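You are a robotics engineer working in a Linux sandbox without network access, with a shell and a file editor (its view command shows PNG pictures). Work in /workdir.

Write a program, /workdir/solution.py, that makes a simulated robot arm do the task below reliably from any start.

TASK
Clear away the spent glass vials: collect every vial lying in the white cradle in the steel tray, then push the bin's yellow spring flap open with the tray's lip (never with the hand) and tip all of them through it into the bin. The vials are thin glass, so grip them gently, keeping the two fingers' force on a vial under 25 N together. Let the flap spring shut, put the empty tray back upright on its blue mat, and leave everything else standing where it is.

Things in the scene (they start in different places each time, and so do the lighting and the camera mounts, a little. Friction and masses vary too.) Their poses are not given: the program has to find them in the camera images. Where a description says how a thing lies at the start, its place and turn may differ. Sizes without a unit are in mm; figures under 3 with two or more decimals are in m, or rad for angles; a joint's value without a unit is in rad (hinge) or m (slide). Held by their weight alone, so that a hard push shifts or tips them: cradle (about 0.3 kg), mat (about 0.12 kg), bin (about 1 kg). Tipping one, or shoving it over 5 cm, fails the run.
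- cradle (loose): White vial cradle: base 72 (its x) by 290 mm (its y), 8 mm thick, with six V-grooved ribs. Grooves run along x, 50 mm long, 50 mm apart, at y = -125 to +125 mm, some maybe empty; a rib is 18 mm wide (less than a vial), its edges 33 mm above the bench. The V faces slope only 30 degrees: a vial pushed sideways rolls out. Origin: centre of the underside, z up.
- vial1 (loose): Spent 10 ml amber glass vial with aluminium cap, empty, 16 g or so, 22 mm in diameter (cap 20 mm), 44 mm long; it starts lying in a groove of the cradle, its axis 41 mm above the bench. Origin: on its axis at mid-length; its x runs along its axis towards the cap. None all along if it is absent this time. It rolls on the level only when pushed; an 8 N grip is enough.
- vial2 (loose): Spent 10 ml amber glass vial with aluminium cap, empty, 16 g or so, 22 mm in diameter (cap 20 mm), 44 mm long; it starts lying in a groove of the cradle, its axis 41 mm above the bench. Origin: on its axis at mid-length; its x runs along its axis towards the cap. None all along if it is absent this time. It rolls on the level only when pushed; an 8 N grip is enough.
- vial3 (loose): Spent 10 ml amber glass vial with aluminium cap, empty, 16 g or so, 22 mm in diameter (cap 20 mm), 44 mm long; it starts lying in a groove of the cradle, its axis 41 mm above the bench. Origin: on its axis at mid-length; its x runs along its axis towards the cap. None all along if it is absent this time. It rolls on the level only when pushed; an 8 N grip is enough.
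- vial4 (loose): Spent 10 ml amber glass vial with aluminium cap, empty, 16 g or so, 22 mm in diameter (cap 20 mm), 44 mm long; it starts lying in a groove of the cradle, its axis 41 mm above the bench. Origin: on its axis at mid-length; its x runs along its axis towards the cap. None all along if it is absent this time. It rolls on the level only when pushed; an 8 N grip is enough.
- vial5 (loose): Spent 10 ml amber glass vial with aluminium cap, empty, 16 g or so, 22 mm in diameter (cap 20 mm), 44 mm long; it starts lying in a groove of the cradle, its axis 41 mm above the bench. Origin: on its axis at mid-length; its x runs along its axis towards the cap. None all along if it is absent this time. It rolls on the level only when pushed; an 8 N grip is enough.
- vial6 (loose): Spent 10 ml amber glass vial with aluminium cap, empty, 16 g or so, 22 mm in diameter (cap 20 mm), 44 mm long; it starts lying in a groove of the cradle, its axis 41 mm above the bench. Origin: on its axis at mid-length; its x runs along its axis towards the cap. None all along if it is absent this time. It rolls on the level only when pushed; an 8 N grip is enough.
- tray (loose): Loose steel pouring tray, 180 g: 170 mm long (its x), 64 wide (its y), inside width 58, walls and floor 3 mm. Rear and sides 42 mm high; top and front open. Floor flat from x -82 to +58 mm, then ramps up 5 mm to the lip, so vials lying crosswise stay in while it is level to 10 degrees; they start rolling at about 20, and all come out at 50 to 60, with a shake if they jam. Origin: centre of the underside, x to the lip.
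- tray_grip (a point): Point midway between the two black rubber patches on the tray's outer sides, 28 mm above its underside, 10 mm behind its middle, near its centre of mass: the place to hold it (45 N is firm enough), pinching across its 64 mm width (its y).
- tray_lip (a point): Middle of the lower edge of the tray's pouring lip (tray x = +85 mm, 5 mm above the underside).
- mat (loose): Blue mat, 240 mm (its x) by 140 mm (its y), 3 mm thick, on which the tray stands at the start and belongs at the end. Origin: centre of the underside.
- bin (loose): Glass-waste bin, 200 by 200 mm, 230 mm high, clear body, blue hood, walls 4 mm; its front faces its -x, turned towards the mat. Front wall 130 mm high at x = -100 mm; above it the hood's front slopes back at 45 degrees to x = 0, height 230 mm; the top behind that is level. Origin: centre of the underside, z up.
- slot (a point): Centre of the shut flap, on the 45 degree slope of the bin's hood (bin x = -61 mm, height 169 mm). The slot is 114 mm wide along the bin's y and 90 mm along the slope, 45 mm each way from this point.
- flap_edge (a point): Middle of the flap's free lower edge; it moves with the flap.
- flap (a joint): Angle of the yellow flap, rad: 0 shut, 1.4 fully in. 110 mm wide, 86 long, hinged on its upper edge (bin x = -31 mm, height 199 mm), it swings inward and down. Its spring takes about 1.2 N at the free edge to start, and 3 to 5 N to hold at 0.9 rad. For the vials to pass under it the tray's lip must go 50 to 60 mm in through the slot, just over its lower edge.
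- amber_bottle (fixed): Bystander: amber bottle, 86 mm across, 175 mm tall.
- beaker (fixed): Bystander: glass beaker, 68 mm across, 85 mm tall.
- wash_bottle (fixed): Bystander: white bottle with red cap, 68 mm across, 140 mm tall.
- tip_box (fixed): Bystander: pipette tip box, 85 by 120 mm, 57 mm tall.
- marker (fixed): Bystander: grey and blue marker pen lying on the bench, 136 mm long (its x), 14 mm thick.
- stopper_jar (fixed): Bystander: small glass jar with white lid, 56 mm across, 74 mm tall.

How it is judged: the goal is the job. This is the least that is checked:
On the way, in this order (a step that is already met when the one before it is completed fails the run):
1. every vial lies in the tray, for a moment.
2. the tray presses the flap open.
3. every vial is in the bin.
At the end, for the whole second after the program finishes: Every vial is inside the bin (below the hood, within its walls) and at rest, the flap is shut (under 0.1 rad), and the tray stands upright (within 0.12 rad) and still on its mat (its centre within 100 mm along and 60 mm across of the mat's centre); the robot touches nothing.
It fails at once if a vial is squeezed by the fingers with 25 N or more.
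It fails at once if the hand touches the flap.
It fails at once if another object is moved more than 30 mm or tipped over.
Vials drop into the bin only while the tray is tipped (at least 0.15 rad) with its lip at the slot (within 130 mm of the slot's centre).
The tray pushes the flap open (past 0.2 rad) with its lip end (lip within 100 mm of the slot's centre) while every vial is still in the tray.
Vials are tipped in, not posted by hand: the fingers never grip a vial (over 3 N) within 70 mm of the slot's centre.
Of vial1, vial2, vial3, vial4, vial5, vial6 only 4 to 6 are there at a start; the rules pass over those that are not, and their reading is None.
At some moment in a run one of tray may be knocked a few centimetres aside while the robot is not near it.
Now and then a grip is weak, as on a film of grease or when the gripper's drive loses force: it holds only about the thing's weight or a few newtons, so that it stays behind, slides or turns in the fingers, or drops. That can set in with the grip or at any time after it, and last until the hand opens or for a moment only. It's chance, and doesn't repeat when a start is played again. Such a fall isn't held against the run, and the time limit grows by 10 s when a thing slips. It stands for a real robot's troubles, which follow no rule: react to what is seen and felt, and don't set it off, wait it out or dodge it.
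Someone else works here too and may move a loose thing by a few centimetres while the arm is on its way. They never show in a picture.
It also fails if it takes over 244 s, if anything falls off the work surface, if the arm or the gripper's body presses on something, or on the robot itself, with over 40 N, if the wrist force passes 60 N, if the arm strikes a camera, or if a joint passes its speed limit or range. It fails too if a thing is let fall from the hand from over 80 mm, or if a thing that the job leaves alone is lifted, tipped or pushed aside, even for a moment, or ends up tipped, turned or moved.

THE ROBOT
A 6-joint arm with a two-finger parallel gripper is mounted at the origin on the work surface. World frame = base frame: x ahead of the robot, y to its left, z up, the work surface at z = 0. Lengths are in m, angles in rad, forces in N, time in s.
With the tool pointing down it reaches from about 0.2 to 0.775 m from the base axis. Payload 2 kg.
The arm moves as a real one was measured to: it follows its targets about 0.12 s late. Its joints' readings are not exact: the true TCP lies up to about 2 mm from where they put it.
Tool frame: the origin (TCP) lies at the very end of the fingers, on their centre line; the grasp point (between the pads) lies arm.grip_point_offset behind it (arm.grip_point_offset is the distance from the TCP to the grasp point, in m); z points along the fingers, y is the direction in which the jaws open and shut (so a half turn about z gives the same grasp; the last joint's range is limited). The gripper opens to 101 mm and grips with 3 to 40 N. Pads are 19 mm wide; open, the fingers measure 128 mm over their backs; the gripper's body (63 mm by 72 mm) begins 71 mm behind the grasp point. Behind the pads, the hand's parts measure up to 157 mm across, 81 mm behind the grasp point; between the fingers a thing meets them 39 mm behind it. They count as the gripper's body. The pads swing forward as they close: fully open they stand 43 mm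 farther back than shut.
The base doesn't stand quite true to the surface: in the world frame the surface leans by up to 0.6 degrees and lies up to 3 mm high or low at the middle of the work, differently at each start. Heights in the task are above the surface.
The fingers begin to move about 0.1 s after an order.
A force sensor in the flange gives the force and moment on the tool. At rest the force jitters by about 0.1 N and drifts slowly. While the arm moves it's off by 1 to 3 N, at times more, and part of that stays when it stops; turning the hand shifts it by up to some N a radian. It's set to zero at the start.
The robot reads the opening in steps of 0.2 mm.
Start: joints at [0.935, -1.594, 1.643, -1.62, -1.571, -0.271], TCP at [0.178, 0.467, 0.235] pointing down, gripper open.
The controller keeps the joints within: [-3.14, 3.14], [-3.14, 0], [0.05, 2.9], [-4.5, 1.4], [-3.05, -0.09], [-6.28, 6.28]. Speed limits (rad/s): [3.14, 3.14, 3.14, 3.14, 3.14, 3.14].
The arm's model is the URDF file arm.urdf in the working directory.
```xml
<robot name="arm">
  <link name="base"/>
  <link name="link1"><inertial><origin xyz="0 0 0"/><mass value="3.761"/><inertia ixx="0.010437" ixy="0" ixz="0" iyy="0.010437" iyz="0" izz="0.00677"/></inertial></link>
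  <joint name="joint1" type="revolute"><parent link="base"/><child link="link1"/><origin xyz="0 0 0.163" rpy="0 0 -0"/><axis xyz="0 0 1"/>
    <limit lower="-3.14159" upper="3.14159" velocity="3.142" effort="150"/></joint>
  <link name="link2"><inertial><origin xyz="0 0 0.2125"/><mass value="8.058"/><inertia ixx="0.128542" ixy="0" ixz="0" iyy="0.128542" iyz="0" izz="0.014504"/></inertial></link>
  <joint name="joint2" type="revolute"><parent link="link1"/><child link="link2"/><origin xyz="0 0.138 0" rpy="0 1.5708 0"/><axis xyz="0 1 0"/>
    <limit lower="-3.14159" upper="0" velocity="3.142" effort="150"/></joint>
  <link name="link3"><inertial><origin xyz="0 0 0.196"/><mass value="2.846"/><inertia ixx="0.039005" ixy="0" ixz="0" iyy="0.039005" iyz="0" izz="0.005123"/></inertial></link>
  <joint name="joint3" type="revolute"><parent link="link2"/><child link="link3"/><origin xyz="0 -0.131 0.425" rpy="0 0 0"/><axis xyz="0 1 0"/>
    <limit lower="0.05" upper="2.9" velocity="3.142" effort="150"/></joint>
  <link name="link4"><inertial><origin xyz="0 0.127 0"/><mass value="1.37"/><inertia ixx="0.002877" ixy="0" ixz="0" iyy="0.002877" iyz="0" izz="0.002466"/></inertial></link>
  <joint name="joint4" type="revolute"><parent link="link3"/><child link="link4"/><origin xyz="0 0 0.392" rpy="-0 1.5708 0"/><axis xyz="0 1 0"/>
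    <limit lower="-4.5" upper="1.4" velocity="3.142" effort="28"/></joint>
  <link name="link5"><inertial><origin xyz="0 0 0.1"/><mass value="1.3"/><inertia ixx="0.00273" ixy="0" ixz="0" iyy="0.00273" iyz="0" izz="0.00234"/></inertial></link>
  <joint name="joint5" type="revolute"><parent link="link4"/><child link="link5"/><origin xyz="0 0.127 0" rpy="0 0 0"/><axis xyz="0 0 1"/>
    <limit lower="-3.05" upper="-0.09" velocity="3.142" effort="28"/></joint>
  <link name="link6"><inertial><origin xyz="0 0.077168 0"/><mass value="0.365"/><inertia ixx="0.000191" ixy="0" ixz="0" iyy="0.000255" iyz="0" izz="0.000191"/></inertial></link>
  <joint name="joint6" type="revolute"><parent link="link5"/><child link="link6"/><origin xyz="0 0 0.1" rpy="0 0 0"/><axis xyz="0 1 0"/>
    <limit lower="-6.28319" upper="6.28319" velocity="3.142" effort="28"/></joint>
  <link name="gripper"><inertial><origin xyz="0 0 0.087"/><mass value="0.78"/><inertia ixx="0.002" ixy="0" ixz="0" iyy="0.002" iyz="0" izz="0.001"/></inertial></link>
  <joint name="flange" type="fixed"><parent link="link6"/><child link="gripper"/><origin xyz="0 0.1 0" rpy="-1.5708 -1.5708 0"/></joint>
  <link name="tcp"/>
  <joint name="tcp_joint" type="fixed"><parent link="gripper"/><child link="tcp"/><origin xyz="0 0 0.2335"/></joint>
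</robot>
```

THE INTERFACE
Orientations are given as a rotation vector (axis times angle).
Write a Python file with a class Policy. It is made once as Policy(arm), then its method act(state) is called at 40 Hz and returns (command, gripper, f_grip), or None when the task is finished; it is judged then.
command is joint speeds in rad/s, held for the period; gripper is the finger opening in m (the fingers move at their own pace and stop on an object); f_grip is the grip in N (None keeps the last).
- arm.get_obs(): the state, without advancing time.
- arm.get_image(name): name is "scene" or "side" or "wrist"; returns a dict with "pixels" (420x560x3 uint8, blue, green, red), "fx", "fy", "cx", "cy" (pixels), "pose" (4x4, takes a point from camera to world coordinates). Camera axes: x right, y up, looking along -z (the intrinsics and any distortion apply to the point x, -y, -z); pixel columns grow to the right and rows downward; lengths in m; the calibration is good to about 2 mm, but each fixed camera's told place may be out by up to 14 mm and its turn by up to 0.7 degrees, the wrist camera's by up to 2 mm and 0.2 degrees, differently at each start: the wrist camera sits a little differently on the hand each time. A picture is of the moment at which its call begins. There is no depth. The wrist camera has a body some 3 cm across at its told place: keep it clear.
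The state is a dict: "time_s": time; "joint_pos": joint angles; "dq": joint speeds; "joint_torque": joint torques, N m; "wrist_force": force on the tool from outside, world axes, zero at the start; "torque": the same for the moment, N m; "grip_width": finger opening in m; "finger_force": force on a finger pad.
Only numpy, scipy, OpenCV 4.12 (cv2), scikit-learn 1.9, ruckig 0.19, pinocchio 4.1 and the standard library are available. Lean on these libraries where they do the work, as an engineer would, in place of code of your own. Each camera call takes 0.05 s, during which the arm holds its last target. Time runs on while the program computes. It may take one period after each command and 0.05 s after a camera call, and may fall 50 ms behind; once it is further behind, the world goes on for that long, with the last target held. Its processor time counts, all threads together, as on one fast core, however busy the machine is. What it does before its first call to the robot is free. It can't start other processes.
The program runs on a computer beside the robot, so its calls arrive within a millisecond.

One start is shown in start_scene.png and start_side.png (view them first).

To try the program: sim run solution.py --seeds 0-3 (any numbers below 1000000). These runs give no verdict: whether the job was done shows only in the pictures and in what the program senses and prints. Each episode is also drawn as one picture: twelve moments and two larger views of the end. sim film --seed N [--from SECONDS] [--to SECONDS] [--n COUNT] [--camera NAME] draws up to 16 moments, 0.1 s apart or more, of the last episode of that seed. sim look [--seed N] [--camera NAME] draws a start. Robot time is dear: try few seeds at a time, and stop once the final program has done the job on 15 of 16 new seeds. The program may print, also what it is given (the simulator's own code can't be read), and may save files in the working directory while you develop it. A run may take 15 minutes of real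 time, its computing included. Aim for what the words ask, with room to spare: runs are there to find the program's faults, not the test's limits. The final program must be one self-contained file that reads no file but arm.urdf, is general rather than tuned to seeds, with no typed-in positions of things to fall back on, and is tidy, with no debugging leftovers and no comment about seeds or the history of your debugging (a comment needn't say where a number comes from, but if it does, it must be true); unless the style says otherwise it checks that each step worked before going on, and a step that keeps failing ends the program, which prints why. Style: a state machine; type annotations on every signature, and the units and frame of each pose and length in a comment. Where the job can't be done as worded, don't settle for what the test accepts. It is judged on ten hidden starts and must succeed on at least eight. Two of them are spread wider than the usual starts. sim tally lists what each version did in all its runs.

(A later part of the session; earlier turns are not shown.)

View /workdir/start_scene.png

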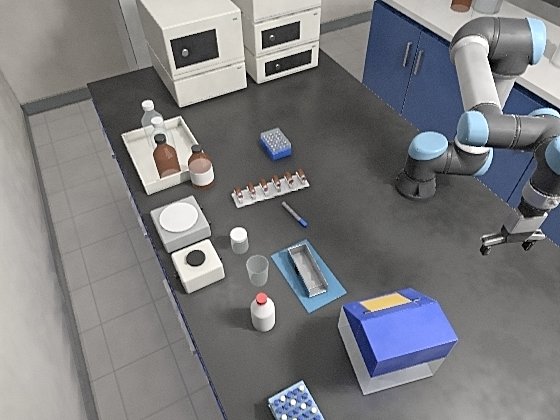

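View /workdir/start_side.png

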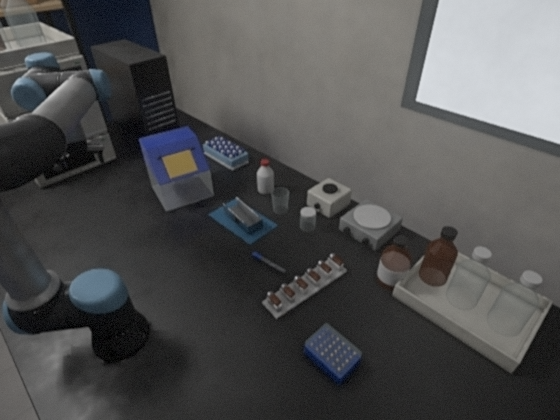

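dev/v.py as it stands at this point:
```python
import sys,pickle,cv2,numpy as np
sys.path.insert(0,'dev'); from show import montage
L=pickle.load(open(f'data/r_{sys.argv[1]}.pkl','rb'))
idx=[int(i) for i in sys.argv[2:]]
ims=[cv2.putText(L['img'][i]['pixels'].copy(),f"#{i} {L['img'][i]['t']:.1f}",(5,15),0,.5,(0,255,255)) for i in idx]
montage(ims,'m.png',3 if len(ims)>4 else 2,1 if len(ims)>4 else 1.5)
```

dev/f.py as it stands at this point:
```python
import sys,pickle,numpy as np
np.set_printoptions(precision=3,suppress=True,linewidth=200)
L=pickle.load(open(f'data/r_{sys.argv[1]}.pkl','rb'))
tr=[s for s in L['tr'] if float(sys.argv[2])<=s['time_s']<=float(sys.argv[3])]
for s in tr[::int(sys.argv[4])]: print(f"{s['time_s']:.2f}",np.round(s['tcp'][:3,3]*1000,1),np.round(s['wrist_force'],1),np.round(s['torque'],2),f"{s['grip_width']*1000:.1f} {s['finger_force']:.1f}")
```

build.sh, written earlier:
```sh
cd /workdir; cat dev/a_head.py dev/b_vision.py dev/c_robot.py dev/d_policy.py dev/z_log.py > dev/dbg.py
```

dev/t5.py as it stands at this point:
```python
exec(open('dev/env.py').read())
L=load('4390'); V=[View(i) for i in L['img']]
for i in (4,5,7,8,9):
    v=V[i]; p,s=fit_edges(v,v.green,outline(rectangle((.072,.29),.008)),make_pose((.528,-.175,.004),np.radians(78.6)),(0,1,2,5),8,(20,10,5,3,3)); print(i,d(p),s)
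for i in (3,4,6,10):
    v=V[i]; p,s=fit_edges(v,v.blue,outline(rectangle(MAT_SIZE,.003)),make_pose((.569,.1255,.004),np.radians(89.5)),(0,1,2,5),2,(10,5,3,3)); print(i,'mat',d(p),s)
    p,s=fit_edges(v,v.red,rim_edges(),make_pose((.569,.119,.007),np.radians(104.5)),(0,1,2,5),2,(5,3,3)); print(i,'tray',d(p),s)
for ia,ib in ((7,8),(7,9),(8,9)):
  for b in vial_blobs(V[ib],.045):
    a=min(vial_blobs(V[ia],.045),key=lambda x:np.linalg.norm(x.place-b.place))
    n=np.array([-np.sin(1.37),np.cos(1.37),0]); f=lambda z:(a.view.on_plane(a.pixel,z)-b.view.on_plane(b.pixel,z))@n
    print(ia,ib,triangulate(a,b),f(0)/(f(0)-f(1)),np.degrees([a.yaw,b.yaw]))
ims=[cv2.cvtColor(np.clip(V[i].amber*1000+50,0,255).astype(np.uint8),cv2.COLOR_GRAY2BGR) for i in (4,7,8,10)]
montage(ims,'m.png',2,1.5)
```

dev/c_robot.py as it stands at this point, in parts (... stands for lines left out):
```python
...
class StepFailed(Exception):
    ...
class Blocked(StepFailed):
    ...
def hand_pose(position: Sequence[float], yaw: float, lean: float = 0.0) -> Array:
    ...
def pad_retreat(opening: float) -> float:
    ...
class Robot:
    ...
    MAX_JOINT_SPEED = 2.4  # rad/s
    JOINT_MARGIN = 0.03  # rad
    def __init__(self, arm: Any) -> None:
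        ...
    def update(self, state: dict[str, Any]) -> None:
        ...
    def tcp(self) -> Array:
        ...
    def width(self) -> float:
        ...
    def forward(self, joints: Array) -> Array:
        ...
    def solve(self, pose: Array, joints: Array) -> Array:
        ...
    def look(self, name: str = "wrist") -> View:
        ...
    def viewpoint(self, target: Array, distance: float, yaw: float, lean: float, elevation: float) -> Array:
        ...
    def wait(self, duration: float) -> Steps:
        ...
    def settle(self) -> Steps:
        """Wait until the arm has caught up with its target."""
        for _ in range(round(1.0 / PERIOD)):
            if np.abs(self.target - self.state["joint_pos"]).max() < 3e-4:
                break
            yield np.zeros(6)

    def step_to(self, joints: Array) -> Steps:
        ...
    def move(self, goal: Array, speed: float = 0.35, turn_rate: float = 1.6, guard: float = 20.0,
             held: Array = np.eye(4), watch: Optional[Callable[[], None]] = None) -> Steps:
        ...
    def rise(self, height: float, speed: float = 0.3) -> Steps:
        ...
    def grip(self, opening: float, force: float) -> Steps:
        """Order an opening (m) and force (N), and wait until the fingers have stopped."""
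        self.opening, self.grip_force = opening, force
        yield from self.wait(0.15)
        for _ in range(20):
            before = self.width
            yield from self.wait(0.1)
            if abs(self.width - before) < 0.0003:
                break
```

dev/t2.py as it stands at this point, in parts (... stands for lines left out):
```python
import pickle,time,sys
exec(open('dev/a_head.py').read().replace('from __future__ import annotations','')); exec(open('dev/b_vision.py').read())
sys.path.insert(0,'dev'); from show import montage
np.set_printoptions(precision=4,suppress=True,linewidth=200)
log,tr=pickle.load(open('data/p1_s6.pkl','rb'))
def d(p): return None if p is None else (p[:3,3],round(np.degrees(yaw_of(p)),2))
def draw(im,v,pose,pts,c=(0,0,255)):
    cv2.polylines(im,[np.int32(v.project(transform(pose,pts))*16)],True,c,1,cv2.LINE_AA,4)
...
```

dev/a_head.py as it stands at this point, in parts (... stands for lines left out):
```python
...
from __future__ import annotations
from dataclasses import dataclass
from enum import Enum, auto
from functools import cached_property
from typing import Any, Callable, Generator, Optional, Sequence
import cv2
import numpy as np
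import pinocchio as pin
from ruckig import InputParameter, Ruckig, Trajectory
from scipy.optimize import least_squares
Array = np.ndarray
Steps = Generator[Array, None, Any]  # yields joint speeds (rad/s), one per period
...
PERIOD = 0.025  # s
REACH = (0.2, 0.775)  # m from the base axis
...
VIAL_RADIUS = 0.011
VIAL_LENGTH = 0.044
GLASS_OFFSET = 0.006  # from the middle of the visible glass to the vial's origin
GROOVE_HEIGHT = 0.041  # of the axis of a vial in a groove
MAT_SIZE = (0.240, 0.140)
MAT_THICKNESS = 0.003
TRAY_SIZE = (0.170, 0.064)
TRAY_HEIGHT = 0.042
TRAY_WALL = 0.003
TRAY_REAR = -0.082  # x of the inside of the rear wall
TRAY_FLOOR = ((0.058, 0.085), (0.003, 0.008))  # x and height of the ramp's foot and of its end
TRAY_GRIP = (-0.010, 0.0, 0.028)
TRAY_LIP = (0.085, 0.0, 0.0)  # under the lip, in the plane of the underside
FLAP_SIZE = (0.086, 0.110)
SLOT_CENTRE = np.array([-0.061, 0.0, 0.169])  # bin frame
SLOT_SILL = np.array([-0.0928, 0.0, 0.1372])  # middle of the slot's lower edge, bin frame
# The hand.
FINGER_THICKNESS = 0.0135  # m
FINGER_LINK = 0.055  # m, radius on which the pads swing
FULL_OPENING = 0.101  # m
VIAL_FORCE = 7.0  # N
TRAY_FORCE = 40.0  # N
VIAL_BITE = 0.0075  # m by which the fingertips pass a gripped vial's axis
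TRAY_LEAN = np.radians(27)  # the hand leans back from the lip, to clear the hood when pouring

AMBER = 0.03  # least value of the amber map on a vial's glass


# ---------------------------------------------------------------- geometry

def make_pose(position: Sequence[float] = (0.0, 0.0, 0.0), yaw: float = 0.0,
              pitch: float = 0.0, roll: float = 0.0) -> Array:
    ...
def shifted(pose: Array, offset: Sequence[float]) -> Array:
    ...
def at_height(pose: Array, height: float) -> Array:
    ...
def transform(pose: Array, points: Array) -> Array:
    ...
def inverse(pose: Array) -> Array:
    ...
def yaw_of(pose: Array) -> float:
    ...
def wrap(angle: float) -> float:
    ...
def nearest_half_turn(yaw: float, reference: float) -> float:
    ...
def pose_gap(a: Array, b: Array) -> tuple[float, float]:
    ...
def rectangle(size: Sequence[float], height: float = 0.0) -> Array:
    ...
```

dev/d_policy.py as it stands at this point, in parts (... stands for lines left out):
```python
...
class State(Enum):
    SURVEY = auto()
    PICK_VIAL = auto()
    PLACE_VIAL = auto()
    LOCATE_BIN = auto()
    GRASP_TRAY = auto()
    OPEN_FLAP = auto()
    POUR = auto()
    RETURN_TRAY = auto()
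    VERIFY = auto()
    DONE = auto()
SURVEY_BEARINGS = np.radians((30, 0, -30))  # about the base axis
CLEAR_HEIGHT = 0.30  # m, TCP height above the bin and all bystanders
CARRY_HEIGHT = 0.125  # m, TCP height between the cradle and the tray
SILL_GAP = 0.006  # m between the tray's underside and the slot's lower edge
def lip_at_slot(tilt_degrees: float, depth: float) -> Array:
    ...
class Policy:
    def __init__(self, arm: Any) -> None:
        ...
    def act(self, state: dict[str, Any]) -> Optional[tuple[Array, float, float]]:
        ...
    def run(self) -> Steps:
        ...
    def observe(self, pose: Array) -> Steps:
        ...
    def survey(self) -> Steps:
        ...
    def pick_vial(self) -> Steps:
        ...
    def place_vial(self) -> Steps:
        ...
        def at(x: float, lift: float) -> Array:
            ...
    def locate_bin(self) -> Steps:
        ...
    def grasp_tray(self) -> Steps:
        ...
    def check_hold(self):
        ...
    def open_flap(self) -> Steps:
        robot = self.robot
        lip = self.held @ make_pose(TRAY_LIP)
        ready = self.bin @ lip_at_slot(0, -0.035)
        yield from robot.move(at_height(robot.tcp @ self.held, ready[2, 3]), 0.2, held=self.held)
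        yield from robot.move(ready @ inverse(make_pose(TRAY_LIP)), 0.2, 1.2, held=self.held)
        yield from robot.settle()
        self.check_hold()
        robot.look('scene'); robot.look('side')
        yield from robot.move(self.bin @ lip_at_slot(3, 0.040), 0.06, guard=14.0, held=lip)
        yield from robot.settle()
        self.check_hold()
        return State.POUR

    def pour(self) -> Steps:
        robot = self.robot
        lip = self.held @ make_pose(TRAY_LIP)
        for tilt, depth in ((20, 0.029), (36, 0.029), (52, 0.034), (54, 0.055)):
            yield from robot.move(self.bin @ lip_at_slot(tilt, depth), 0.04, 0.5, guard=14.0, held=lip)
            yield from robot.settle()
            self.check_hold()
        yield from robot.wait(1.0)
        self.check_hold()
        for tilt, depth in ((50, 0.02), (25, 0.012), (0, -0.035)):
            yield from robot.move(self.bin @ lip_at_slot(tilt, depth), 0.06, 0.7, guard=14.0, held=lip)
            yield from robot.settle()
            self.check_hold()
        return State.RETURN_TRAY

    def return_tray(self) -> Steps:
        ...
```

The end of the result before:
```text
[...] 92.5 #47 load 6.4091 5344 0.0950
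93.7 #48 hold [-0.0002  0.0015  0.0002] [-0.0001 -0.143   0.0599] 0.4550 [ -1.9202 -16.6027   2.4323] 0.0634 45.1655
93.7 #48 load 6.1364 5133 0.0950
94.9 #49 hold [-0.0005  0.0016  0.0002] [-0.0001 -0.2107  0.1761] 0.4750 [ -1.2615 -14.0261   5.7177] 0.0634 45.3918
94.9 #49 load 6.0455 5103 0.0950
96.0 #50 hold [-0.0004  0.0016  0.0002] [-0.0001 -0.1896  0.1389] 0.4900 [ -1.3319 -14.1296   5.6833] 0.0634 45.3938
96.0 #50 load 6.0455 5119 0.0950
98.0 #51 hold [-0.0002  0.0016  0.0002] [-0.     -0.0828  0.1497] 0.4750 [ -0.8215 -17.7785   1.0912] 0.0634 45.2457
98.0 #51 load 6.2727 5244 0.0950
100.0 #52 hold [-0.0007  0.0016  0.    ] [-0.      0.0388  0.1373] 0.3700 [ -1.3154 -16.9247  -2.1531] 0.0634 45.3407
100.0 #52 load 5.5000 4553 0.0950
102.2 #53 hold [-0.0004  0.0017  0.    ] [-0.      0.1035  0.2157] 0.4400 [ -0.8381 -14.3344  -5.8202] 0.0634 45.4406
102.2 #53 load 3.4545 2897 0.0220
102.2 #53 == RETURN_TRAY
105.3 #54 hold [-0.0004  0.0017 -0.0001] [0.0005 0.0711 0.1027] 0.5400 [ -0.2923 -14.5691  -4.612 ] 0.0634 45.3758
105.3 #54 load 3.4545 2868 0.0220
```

```bash
cd /workdir; python3 dev/v.py 4390 25 35 37 39 40 42 43 44 45 46 47 48 50 51 52 53 54; sim film --seed 0 --from 84 --to 103 --n 16 --camera side
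```

View /workdir/m.png

```text
picture: /workdir/pics/part_0_0.png
```

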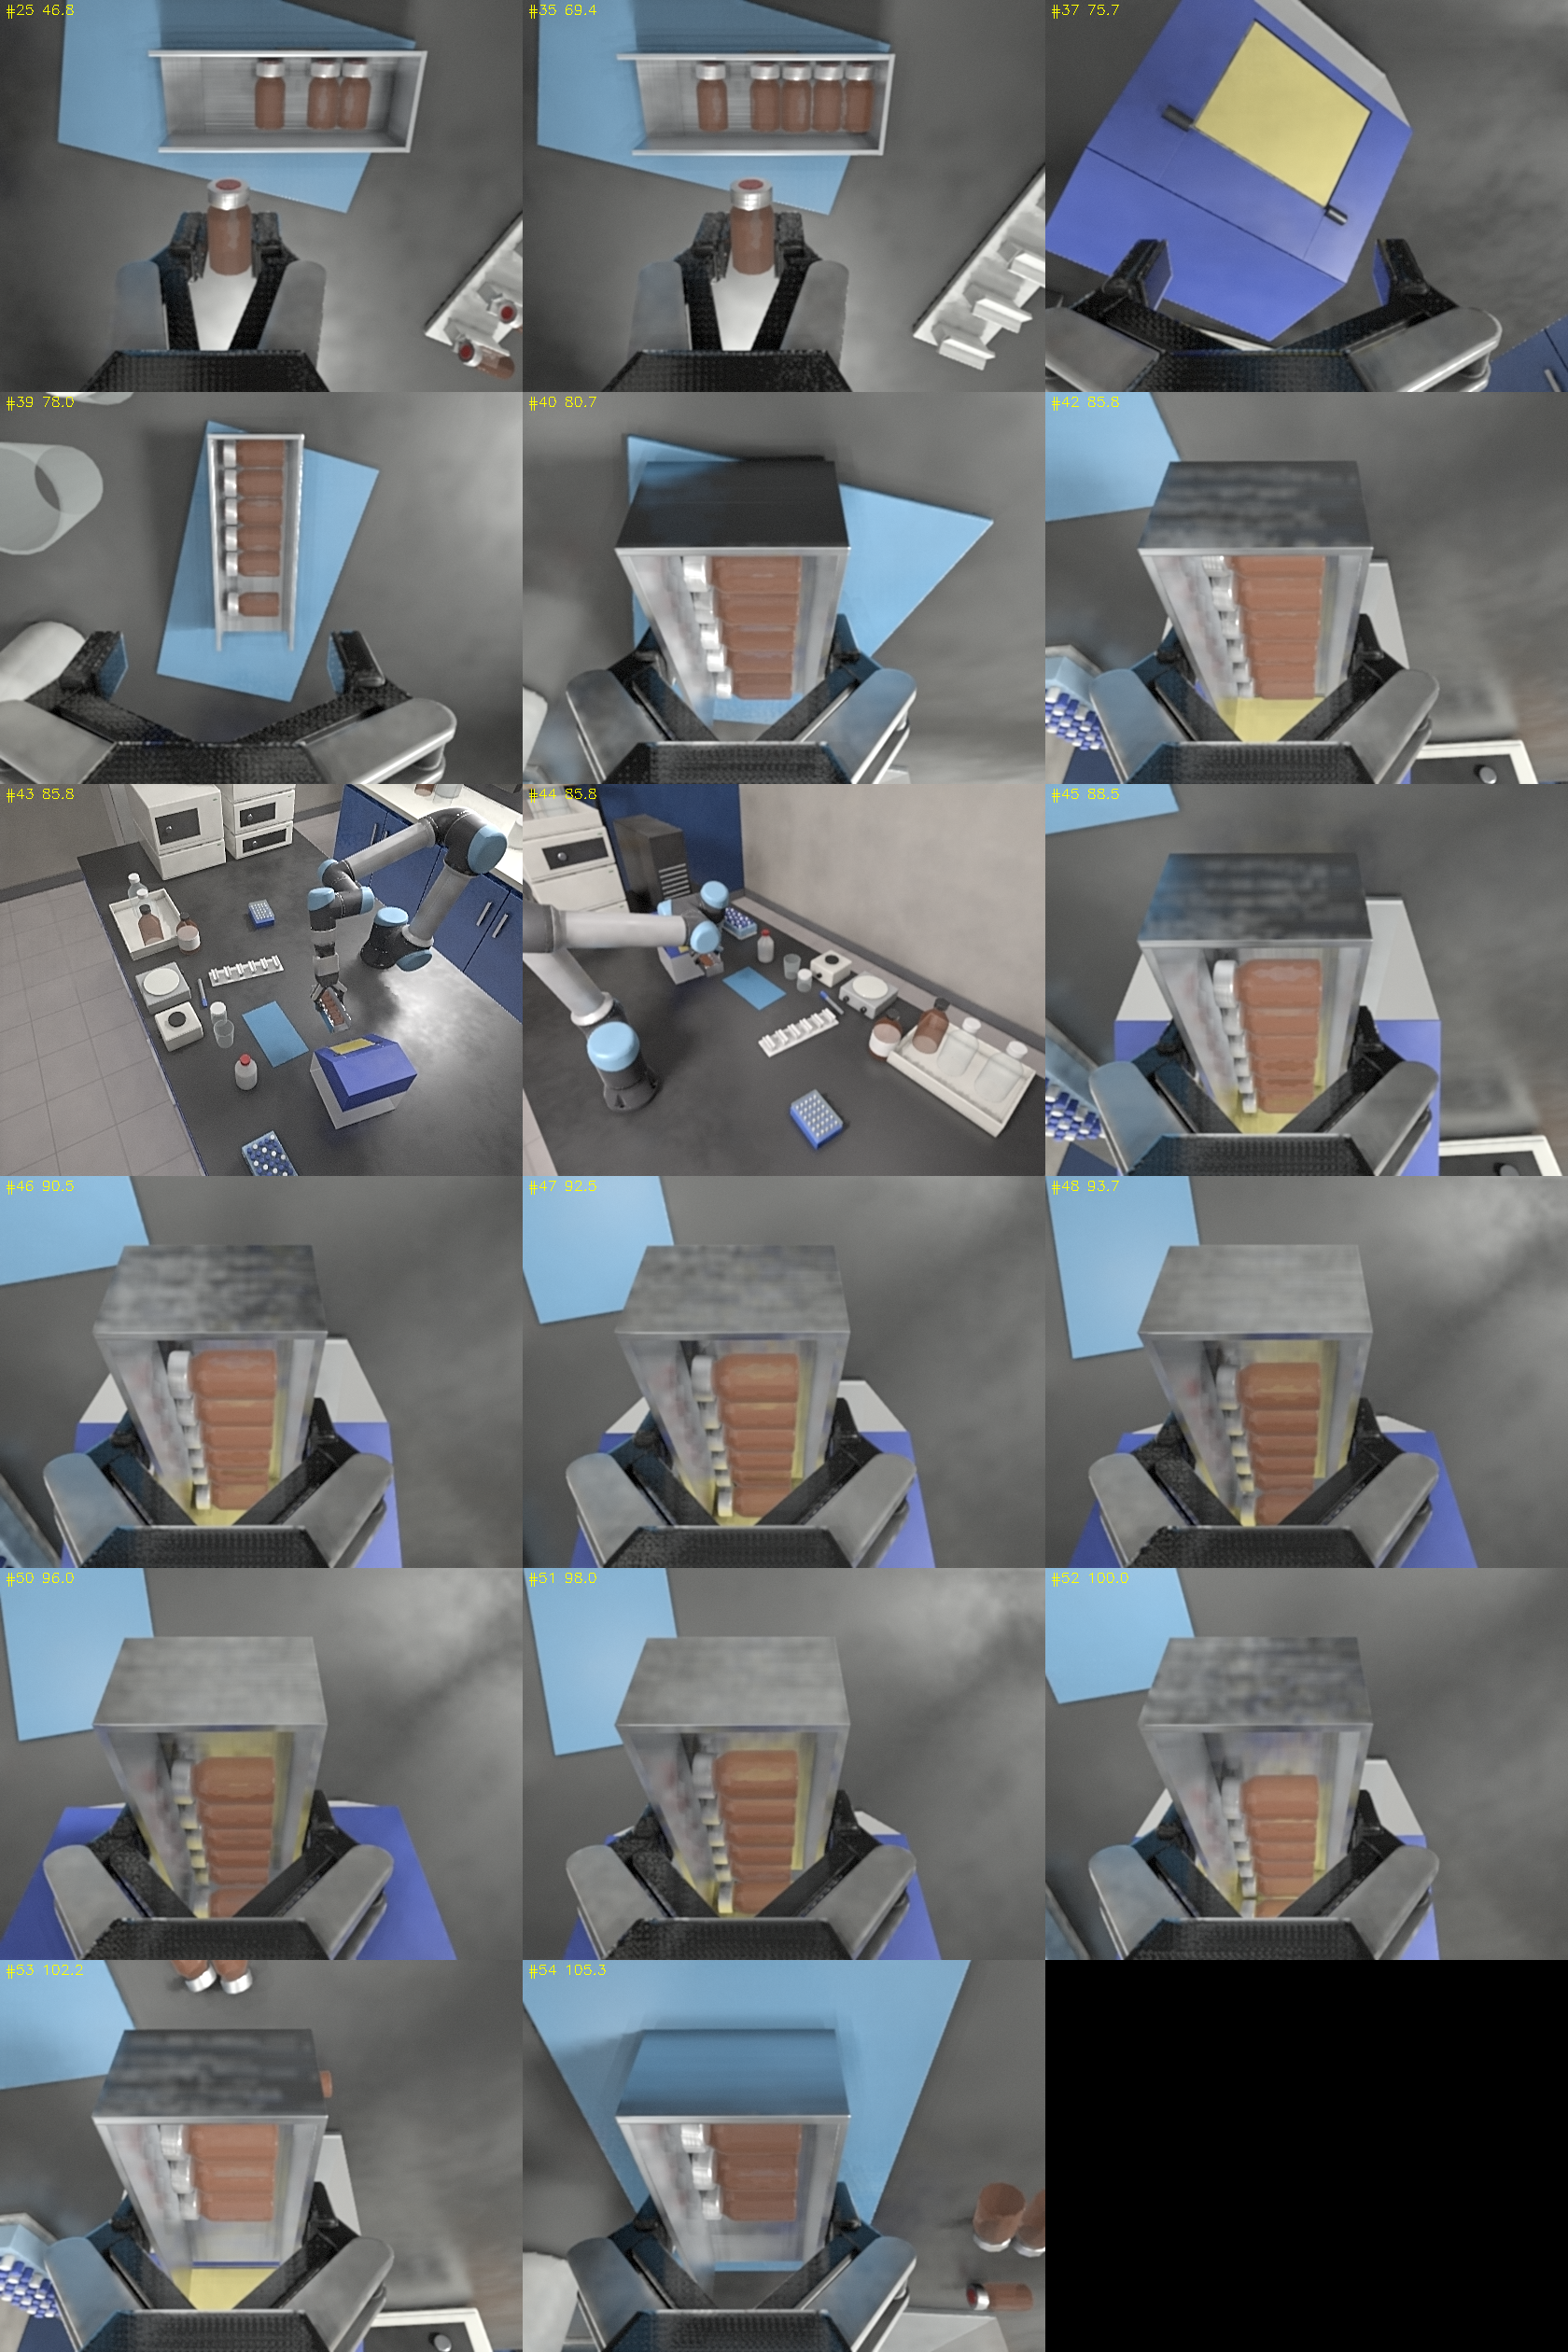

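View /workdir/pics/part_0_0.png

```bash
cd /workdir; python3 dev/f.py 4390 85.8 102.3 8; sim film --seed 0 --from 86 --to 101 --n 6 --camera scene
```

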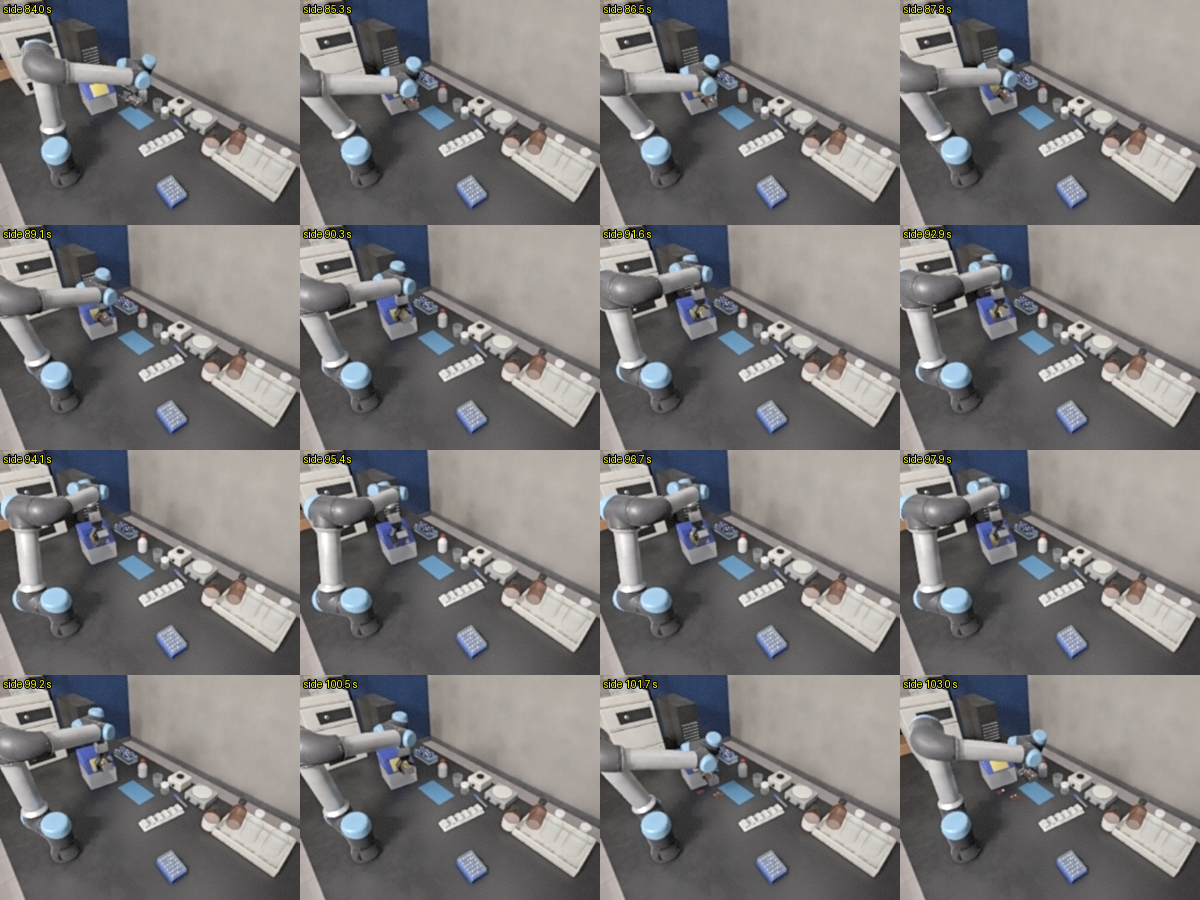

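```text
85.94 [422.1 220.4 154.2] [ -1.2 -15.4  -6.8] [-1.78  0.29 -0.15] 63.4 45.1
86.14 [422.8 224.1 154.3] [ -1.1 -15.2  -7.5] [-1.82  0.29 -0.16] 63.4 45.1
86.34 [424.7 235.2 154.7] [ -0.7 -14.5  -6.7] [-1.77  0.29 -0.15] 63.4 45.1
86.54 [426.8 247.  155. ] [ -1.3 -14.9  -6.5] [-1.74  0.29 -0.15] 63.4 45.1
86.74 [428.9 258.9 155.4] [ -1.2 -15.2  -7. ] [-1.71  0.28 -0.15] 63.4 45.1
86.94 [431.  270.8 155.7] [ -1.3 -16.7  -5.3] [-1.9   0.32 -0.16] 63.4 45.1
87.14 [433.  282.6 156.1] [ -1.6 -16.1  -6.2] [-2.02  0.33 -0.17] 63.4 45.1
87.34 [434.8 292.7 156.4] [ -2.2 -16.9  -5.9] [-2.17  0.36 -0.17] 63.4 45.1
87.54 [435.2 294.8 156.4] [ -2.2 -17.5  -5.8] [-2.3   0.36 -0.19] 63.4 45.1
87.74 [435.2 294.8 156.4] [ -1.7 -17.4  -5.9] [-2.24  0.42 -0.14] 63.4 45.1
87.94 [435.2 294.8 156.4] [ -1.9 -17.5  -5.5] [-2.21  0.44 -0.12] 63.4 45.1
88.14 [435.2 294.8 156.4] [ -2.2 -17.5  -5.5] [-2.22  0.45 -0.12] 63.4 45.1
88.34 [435.2 294.8 156.4] [ -2.1 -17.5  -5.6] [-2.21  0.44 -0.11] 63.4 45.1
88.54 [435.2 294.8 156.4] [ -2.2 -17.6  -5.4] [-2.21  0.45 -0.12] 63.4 45.1
88.79 [435.1 294.1 157.7] [ -2.2 -18.   -4.9] [-2.03  0.39 -0.13] 63.4 45.1
88.99 [434.7 292.1 162.5] [ -1.9 -17.2  -4.6] [-1.9   0.3  -0.17] 63.4 45.2
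89.19 [434.4 290.5 167.7] [ -2.7 -16.6  -4.4] [-1.67  0.24 -0.18] 63.4 45.3
89.39 [434.3 289.8 171.5] [ -1.8 -16.4  -3.4] [-1.42  0.17 -0.17] 63.4 45.3
89.59 [434.3 289.8 171.9] [ -1.7 -17.   -3. ] [-1.32  0.15 -0.18] 63.4 45.3
89.79 [434.3 289.8 171.9] [ -1.8 -17.3  -3.1] [-1.33  0.15 -0.17] 63.4 45.3
89.99 [434.3 289.8 171.9] [ -1.6 -17.3  -3.4] [-1.31  0.17 -0.17] 63.4 45.3
90.19 [434.3 289.8 171.9] [ -1.7 -17.2  -3.3] [-1.31  0.18 -0.17] 63.4 45.3
90.39 [434.3 289.8 171.9] [ -1.9 -17.4  -3.2] [-1.31  0.19 -0.16] 63.4 45.3
90.64 [434.3 289.8 172. ] [ -1.9 -17.3  -3.3] [-1.31  0.19 -0.16] 63.4 45.3
90.84 [434.5 290.8 173.9] [ -2.2 -17.7  -3.5] [-1.38  0.21 -0.16] 63.4 45.3
91.04 [435.  293.6 178.2] [ -1.  -18.4  -3.7] [-1.2   0.16 -0.17] 63.4 45.3
91.24 [435.6 297.2 182.2] [ -2.2 -19.4  -0.5] [-1.27  0.11 -0.18] 63.4 45.3
91.44 [435.9 298.9 183.8] [ -0.9 -18.3  -0.7] [-0.96  0.07 -0.15] 63.4 45.3
91.64 [435.9 299.  183.9] [ -2.  -18.9  -0. ] [-0.97  0.1  -0.15] 63.4 45.3
91.84 [435.9 299.  183.9] [ -1.7 -18.6  -0.3] [-0.97  0.07 -0.14] 63.4 45.3
92.04 [435.9 299.  183.9] [ -1.9 -18.4  -0.2] [-0.96  0.08 -0.15] 63.4 45.3
92.24 [435.9 299.  183.9] [ -1.8 -18.6  -0.2] [-0.96  0.08 -0.14] 63.4 45.3
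92.44 [435.9 299.  183.9] [ -1.6 -18.7  -0.2] [-0.96  0.08 -0.14] 63.4 45.3
92.69 [436.  299.3 184. ] [ -1.7 -18.9  -0.4] [-1.    0.13 -0.14] 63.4 45.3
92.89 [436.5 302.6 185.6] [ -2.4 -19.6   0.2] [-1.02  0.13 -0.15] 63.4 45.2
93.09 [437.5 307.9 187.5] [ -1.6 -19.4   0.1] [-0.81  0.06 -0.13] 63.4 45.3
93.29 [438.4 312.9 188.6] [ -1.9 -17.    2.4] [-0.32 -0.03 -0.11] 63.4 45.1
93.49 [438.6 314.1 188.8] [ -1.3 -16.2   2.6] [-0.06 -0.07 -0.12] 63.4 45.1
93.69 [438.6 314.1 188.8] [ -2.1 -16.4   2.3] [ 0.12 -0.07 -0.12] 63.4 45.2
93.94 [438.7 314.9 187.8] [ -2.2 -17.    3.4] [-0.07 -0.01 -0.13] 63.4 45.1
94.14 [439.5 319.2 182.7] [ -2.  -16.1   5. ] [ 0.13 -0.08 -0.11] 63.4 45.2
94.34 [440.4 324.4 176.6] [ -1.1 -14.1   5.9] [ 0.38 -0.12 -0.11] 63.4 45.3
94.54 [440.9 327.5 172.8] [ -1.4 -14.    5.8] [ 0.54 -0.16 -0.11] 63.4 45.4
94.74 [441.  327.8 172.6] [ -1.5 -13.8   5.4] [ 0.53 -0.18 -0.1 ] 63.4 45.4
94.99 [441.  327.8 172.6] [ -1.3 -14.1   5.7] [ 0.46 -0.15 -0.11] 63.4 45.4
95.19 [441.  327.8 172.6] [ -1.3 -14.    5.5] [ 0.47 -0.15 -0.11] 63.4 45.4
95.39 [441.  327.8 172.6] [ -1.6 -14.1   5.8] [ 0.47 -0.15 -0.11] 63.4 45.4
95.59 [441.  327.8 172.6] [ -1.7 -13.8   5.6] [ 0.47 -0.14 -0.11] 63.4 45.4
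95.79 [441.  327.8 172.6] [ -1.5 -13.8   5.5] [ 0.47 -0.15 -0.1 ] 63.4 45.4
96.04 [440.9 327.8 172.6] [ -1.2 -14.3   5.6] [ 0.46 -0.14 -0.1 ] 63.4 45.4
96.24 [440.5 325.2 175.3] [ -0.7 -12.9   2.6] [ 1.33 -0.41 -0.07] 63.4 45.5
96.44 [439.2 317.6 183.6] [ -0.2 -11.2   2. ] [ 1.29 -0.34 -0.09] 63.4 45.5
96.64 [437.7 309.5 192.5] [ -1.5 -14.1   1.8] [ 0.62 -0.18 -0.11] 63.4 45.2
96.84 [436.8 304.1 198.2] [ -1.6 -17.1   1.2] [-0.11 -0.07 -0.11] 63.4 45.3
97.04 [436.7 303.7 198.7] [ -1.7 -17.4   1. ] [-0.27 -0.09 -0.12] 63.4 45.3
97.24 [436.7 303.7 198.7] [ -0.9 -17.9   1.2] [-0.26 -0.16 -0.1 ] 63.4 45.3
97.44 [436.7 303.7 198.7] [ -1.  -18.    1.2] [-0.28 -0.18 -0.1 ] 63.4 45.2
97.64 [436.7 303.7 198.7] [ -1.1 -17.9   1. ] [-0.28 -0.17 -0.09] 63.4 45.2
97.84 [436.7 303.7 198.7] [ -0.8 -17.6   1. ] [-0.29 -0.18 -0.1 ] 63.4 45.2
98.09 [436.7 303.6 198.7] [ -1.1 -17.6   1.2] [-0.29 -0.17 -0.09] 63.4 45.2
98.29 [435.8 298.5 196.9] [ -1.5 -16.3   0.9] [-0.19 -0.08 -0.12] 63.4 45.2
98.49 [434.2 289.4 192.5] [ -2.5 -17.8   0.3] [-0.53 -0.01 -0.15] 63.4 45.2
98.69 [432.8 281.4 187. ] [ -2.1 -17.2  -0.8] [-0.72  0.04 -0.15] 63.4 45.1
98.89 [432.1 277.3 183.3] [ -2.  -17.4  -1.8] [-1.01  0.12 -0.14] 63.4 45.3
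99.09 [432.1 277.1 183.1] [ -1.1 -17.   -2.1] [-1.03  0.09 -0.15] 63.4 45.3
99.29 [432.1 277.1 183.1] [ -1.4 -16.8  -2.4] [-1.03  0.06 -0.16] 63.4 45.3
99.49 [432.1 277.1 183.1] [ -1.2 -16.9  -2.4] [-1.02  0.06 -0.16] 63.4 45.3
99.69 [432.1 277.1 183.1] [ -1.5 -16.9  -2.4] [-1.02  0.06 -0.16] 63.4 45.3
99.89 [432.1 277.1 183.1] [ -1.2 -16.7  -2.2] [-1.03  0.06 -0.17] 63.4 45.3
100.14 [432.  276.6 182.9] [ -1.6 -16.6  -2.5] [-1.    0.06 -0.16] 63.4 45.3
100.34 [430.4 267.4 179. ] [ -0.9 -15.3  -2.5] [-0.76  0.07 -0.15] 63.4 45.3
100.54 [427.8 252.6 172.1] [ -1.5 -14.1  -4.2] [-1.    0.13 -0.14] 63.4 45.3
100.74 [425.3 238.7 164.9] [ -1.  -15.   -5.1] [-1.33  0.2  -0.14] 63.4 45.3
100.94 [423.1 226.  157.6] [ -0.1 -14.7  -4.3] [-1.47  0.22 -0.16] 63.4 45.4
101.14 [422.1 220.5 154.3] [ -0.9 -15.1  -6.9] [-1.77  0.28 -0.15] 63.4 45.4
101.34 [422.1 220.4 154.2] [ -1.  -14.8  -6. ] [-1.71  0.27 -0.15] 63.4 45.4
101.54 [422.1 220.4 154.2] [ -0.9 -14.6  -5.7] [-1.68  0.27 -0.15] 63.4 45.4
101.74 [422.1 220.4 154.2] [ -0.9 -14.3  -5.7] [-1.68  0.27 -0.15] 63.4 45.4
101.94 [422.1 220.4 154.2] [ -0.9 -14.3  -5.8] [-1.66  0.26 -0.15] 63.4 45.4
102.14 [422.1 220.4 154.2] [ -0.7 -14.3  -5.9] [-1.66  0.26 -0.15] 63.4 45.4
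picture: /workdir/pics/part_1_0.png
```

```bash
cd /workdir; cat > dev/t6.py <<'E'
exec(open('dev/env.py').read())
L=load('4390'); V=[View(i) for i in L['img']]
cam=inverse(L['tr'][0]['tcp'])@V[0].pose
grip = hand_pose(TRAY_GRIP, np.pi, TRAY_LEAN) @ make_pose((0, 0, .015 + pad_retreat(TRAY_SIZE[1])))
ims=[]
for i in (42,45,47,48,50,51):
    v=V[i]; t=v.pose@inverse(cam)@inverse(grip)@make_pose((-.0005,.0016,0))
    o=cv2.resize(L['img'][i]['pixels'],None,fx=3,fy=3,interpolation=cv2.INTER_CUBIC)
    for x in range(-60,121,20):
        p=(v.project(transform(t,np.array([[x/1000,.018,.014+max(0,x-58)*.000185],[x/1000,.03,.014+max(0,x-58)*.000185]])))*3+1).astype(int)
        cv2.line(o,tuple(p[0]),tuple(p[1]),(0,255,0),1); cv2.putText(o,str(x),tuple(p[1]-(30,-4)),0,.4,(0,255,0))
    ims.append(o[480:1170,380:1020])
montage(ims,'m.png',3)
E
python3 dev/t6.py
```

View /workdir/m.png

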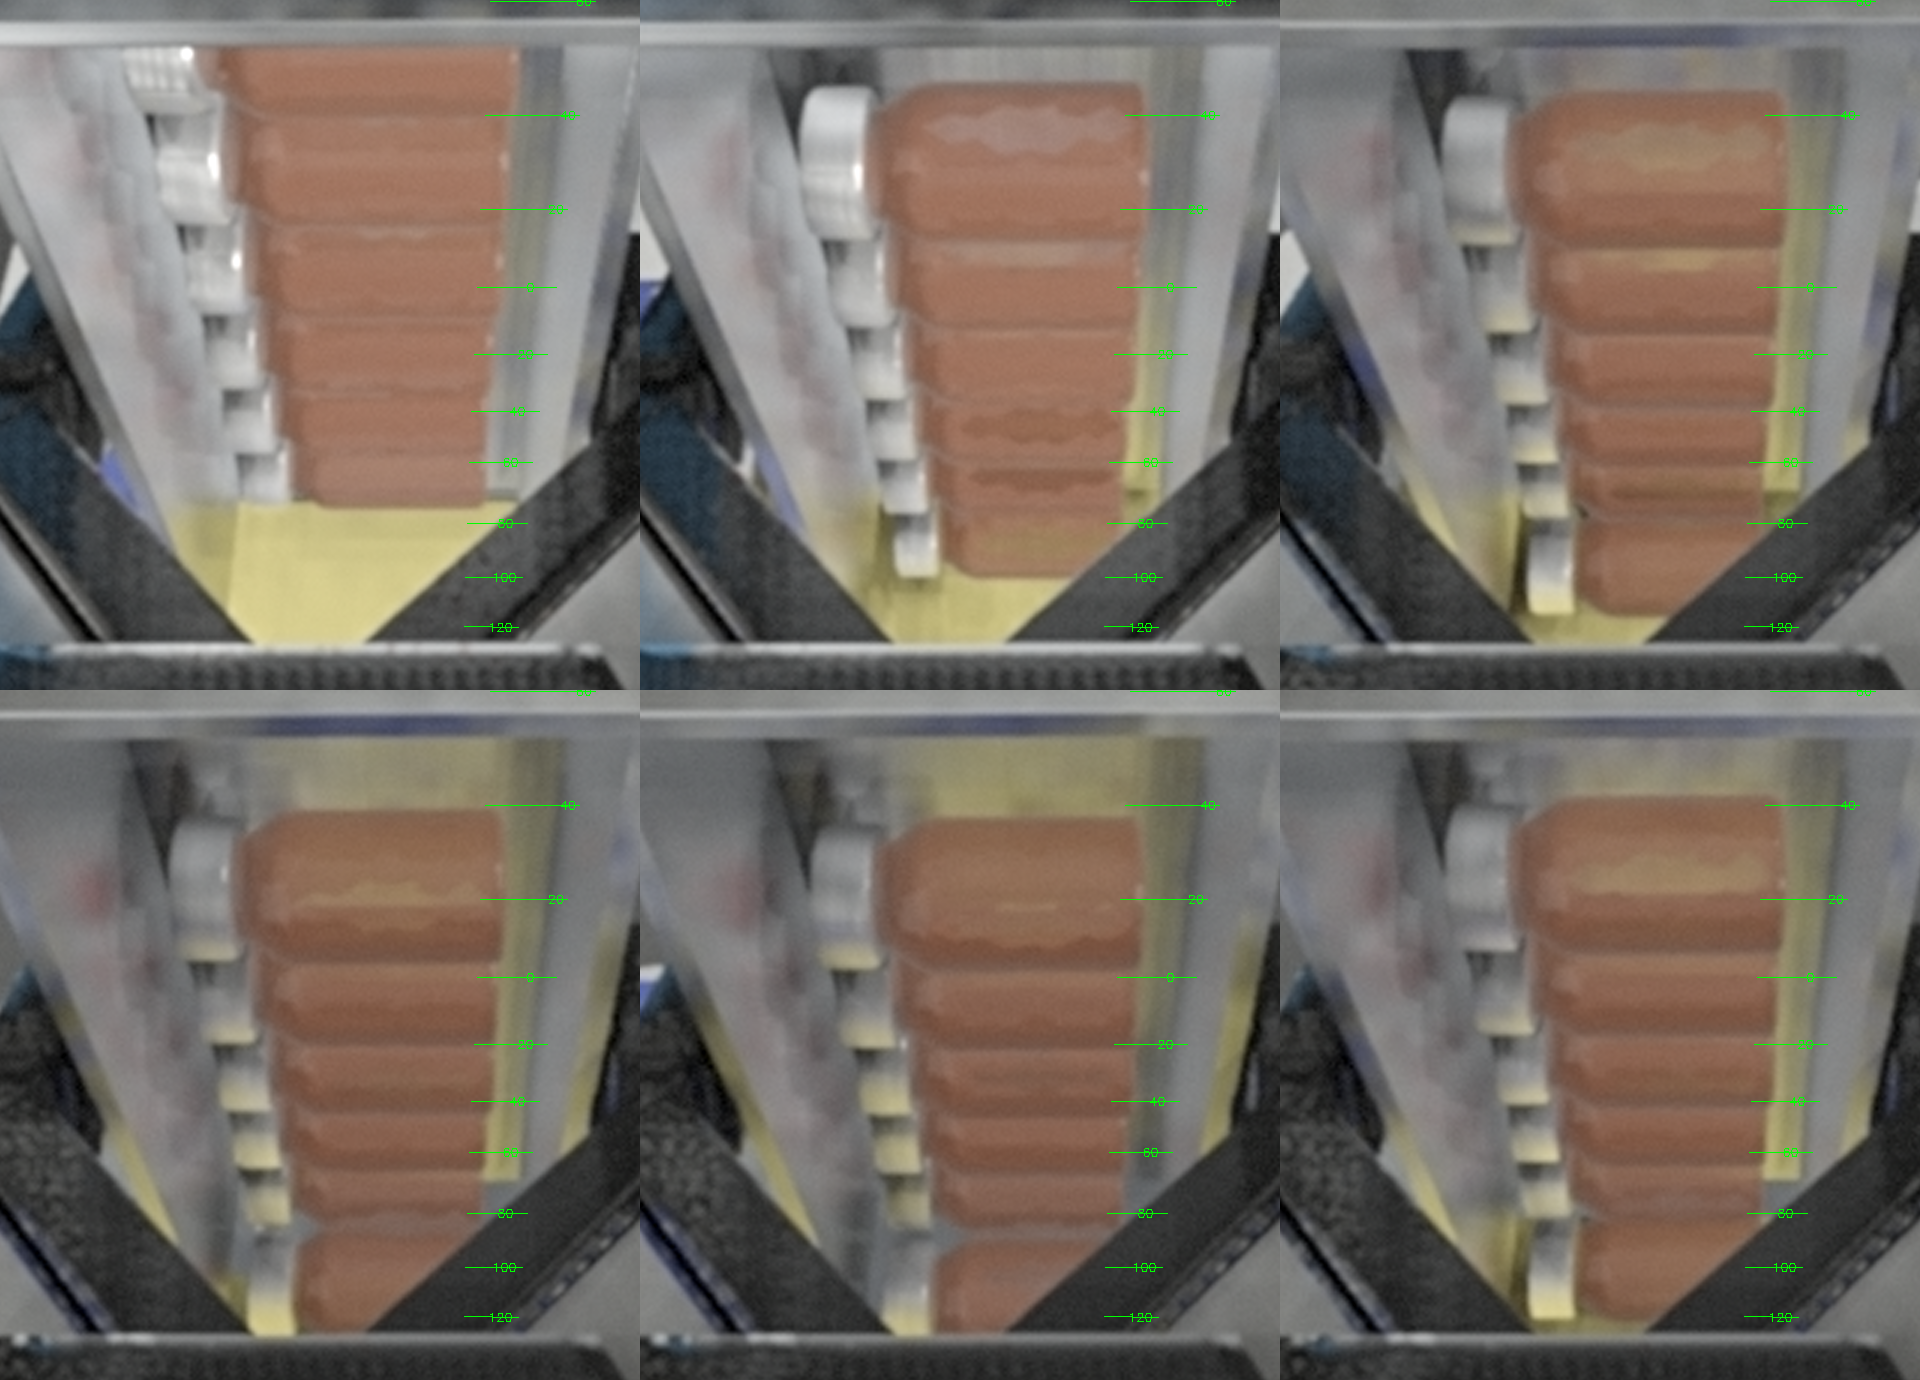

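```bash
cd /workdir; python3 - <<'E'
s=open('dev/c_robot.py').read()
s=s.replace('''        for _ in range(round(1.0 / PERIOD)):
            if np.abs(self.target - self.state["joint_pos"]).max() < 3e-4:
''','''        yield from self.wait(0.15)
        for _ in range(round(0.5 / PERIOD)):
            if np.abs(self.state["dq"]).max() < 0.005:
''')
open('dev/c_robot.py','w').write(s)
s=open('dev/a_head.py').read().replace('np.radians(27)','np.radians(30)'); open('dev/a_head.py','w').write(s)
s=open('dev/d_policy.py').read()
s=s.replace("lip_at_slot(3, 0.040)","lip_at_slot(0, 0.042)")
a=s.index("        for tilt, depth in ((20, 0.029)"); b=s.index("        return State.RETURN_TRAY")
s=s[:a]+'''        for tilt, depth in ((20, 0.032), (38, 0.040), (52, 0.058)):
            yield from robot.move(self.bin @ lip_at_slot(tilt, depth), 0.06, 0.7, guard=14.0, held=lip)
        yield from robot.wait(0.5)
        self.check_hold()
        deep = self.bin @ lip_at_slot(52, 0.058)
        for _ in range(2):
            yield from robot.move(shifted(deep, (0, 0, 0.016)), 0.08, guard=14.0, held=lip)
            yield from robot.wait(0.6)
            self.check_hold()
            yield from robot.move(deep, 0.08, guard=14.0, held=lip)
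            yield from robot.wait(0.4)
            self.check_hold()
        for tilt, depth in ((38, 0.034), (20, 0.029), (-4, 0.035), (-4, -0.035)):
            yield from robot.move(self.bin @ lip_at_slot(tilt, depth), 0.06, 0.7, guard=14.0, held=lip)
        yield from robot.settle()
        self.check_hold()
'''+s[b:]
open('dev/d_policy.py','w').write(s)
E
sh dev/build.sh; time sim run dev/dbg.py --seeds 0-1; for f in $(ls -t data/*.txt | head -2); do echo $f; grep -v -e blob -e septum $f | tail -n 36; done
```

```text
seed 0: ran (51.55 s, 0.45 s of it while the program computed)
  peaks (forces smoothed over 0.04 s; joint_speed as a share of its limit): {'wrist_N': 12.55, 'joint_speed': 0.65}; upsets: ['tray knocked at 42.0 s']
  printed:
    PLACE_VIAL blocked at [0.571 0.112 0.015]
    saved 4390
seed 1: ran (86.23 s, 0.51 s of it while the program computed)
  peaks (forces smoothed over 0.04 s; joint_speed as a share of its limit): {'wrist_N': 12.45, 'joint_speed': 0.67}; upsets: ['tray knocked at 34.6 s']
  printed:
    POUR blocked at [0.476 0.324 0.182]
    saved 2573
seed 0 drawn, picture: /workdir/pics/film_8_0.png
seed 1 drawn, picture: /workdir/pics/film_8_1.png
2 run
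data/r_2573.txt
35.5 #19 grip 0.0214 8.5668
36.3 #19 == PLACE_VIAL
38.2 #20 tray [ 0.4844 -0.0826  0.0034]@89.8 0.8850 0.4404
38.2 #20 load 1.8636 1470 -0.0050
42.9 #21 == PICK_VIAL
45.6 #23 vial [ 0.4852 -0.3069  0.0423]@111.0
47.8 #24 grip 0.0214 8.7480
48.6 #24 == PLACE_VIAL
50.5 #25 tray [ 0.4844 -0.0826  0.0034]@89.8 0.9750 0.5512
50.5 #25 load 2.9091 2335 0.0010
54.7 #26 == PICK_VIAL
57.5 #28 vial [ 0.4382 -0.3243  0.0412]@111.0
59.6 #29 grip 0.0214 8.8104
60.5 #29 == PLACE_VIAL
62.3 #30 tray [ 0.4844 -0.0826  0.0034]@89.8 0.9750 0.5664
62.3 #30 load 3.9091 3108 0.0230
66.6 #31 == LOCATE_BIN
69.0 #32 bin [0.493  0.421  0.0094]@79.8 0.8958
69.0 #33 == GRASP_TRAY
71.7 #34 tray [ 0.4854 -0.0831  0.0034]@89.9 0.9450 0.6727
71.7 #34 load 4.9545 3785 0.0460
74.4 #34 grip 0.0634 42.6029
74.4 #35 hold [-0.     -0.0004 -0.0004] [-0.0002  0.6571 -0.3467] 0.6700 [-8.0779  4.7596  7.8429] 0.0634 42.6029
74.4 #35 load 4.9545 3910 0.0630
75.2 #36 hold [-0.0001 -0.0004 -0.0004] [-0.0012  0.691  -0.3448] 0.6650 [-7.6771  5.0835 -1.6807] 0.0634 44.9259
75.2 #36 load 5.0000 3920 0.0640
75.2 #36 == OPEN_FLAP
78.3 #37 hold [-0.0004 -0.0003 -0.0003] [-0.0016  0.7302 -0.3358] 0.6600 [-7.4386  5.4214 -1.7852] 0.0634 44.9208
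78.3 #37 load 5.8636 4797 0.0820
80.3 #40 hold [ 0.0001 -0.0003 -0.0003] [-0.0013  0.4989 -0.2085] 0.5950 [-8.3036  3.2873 -1.124 ] 0.0634 44.9464
80.3 #40 load 4.6364 3794 0.0550
80.3 #40 == POUR
83.2 #41 hold [-0.0012 -0.0007 -0.0002] [ 0.0026  0.0587 -0.436 ] 0.5550 [-6.614  10.3266  0.4499] 0.0634 45.6720
83.2 #41 load 3.1818 2696 0.0950
84.4 #42 hold [-0.0012 -0.0006 -0.0001] [ 0.0001  0.2112 -0.3576] 0.5000 [-7.146   6.5753 -3.4769] 0.0634 45.4976
84.4 #42 load 3.3182 2785 0.0950
data/r_4390.txt
0.1 #0 == SURVEY
4.8 #5 spot [0.5722 0.1222 0.    ]@90.0 1.8892
4.8 #5 binrough [0.4121 0.422  0.    ]@118.1
6.8 #6 mat [0.5688 0.1255 0.004 ]@89.5 1.0000
6.8 #6 tray [0.5687 0.1192 0.007 ]@104.5 1.0000 0.7058
6.8 #6 == PICK_VIAL
9.5 #8 vial [ 0.6527 -0.2001  0.0451]@77.6
11.7 #9 grip 0.0214 8.2858
12.5 #9 == PLACE_VIAL
14.1 #10 tray [0.569  0.1188 0.007 ]@104.5 1.0000 0.6529
14.1 #10 load 0.0000 0 -0.0820
17.9 #11 == PICK_VIAL
20.3 #13 vial [ 0.6034 -0.192   0.0456]@77.2
22.4 #14 grip 0.0214 8.3673
23.2 #14 == PLACE_VIAL
24.7 #15 tray [0.569  0.1188 0.007 ]@104.4 0.9950 0.6622
24.7 #15 load 1.0000 824 -0.0230
29.5 #16 == PICK_VIAL
31.9 #18 vial [ 0.5547 -0.1807  0.0448]@78.1
34.1 #19 grip 0.0214 8.3134
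34.9 #19 == PLACE_VIAL
36.4 #20 tray [0.5689 0.1186 0.007 ]@104.5 0.9600 0.6775
36.4 #20 load 1.9545 1680 -0.0230
40.6 #21 == PICK_VIAL
43.1 #23 vial [ 0.5056 -0.171   0.0455]@77.9
45.2 #24 grip 0.0214 8.1986
46.0 #24 == PLACE_VIAL
47.5 #25 tray [0.5794 0.0866 0.007 ]@104.4 0.9450 0.6616
47.5 #25 load 3.0000 2457 0.0200

real	3m39.440s
user	0m0.039s
sys	0m0.012s
```

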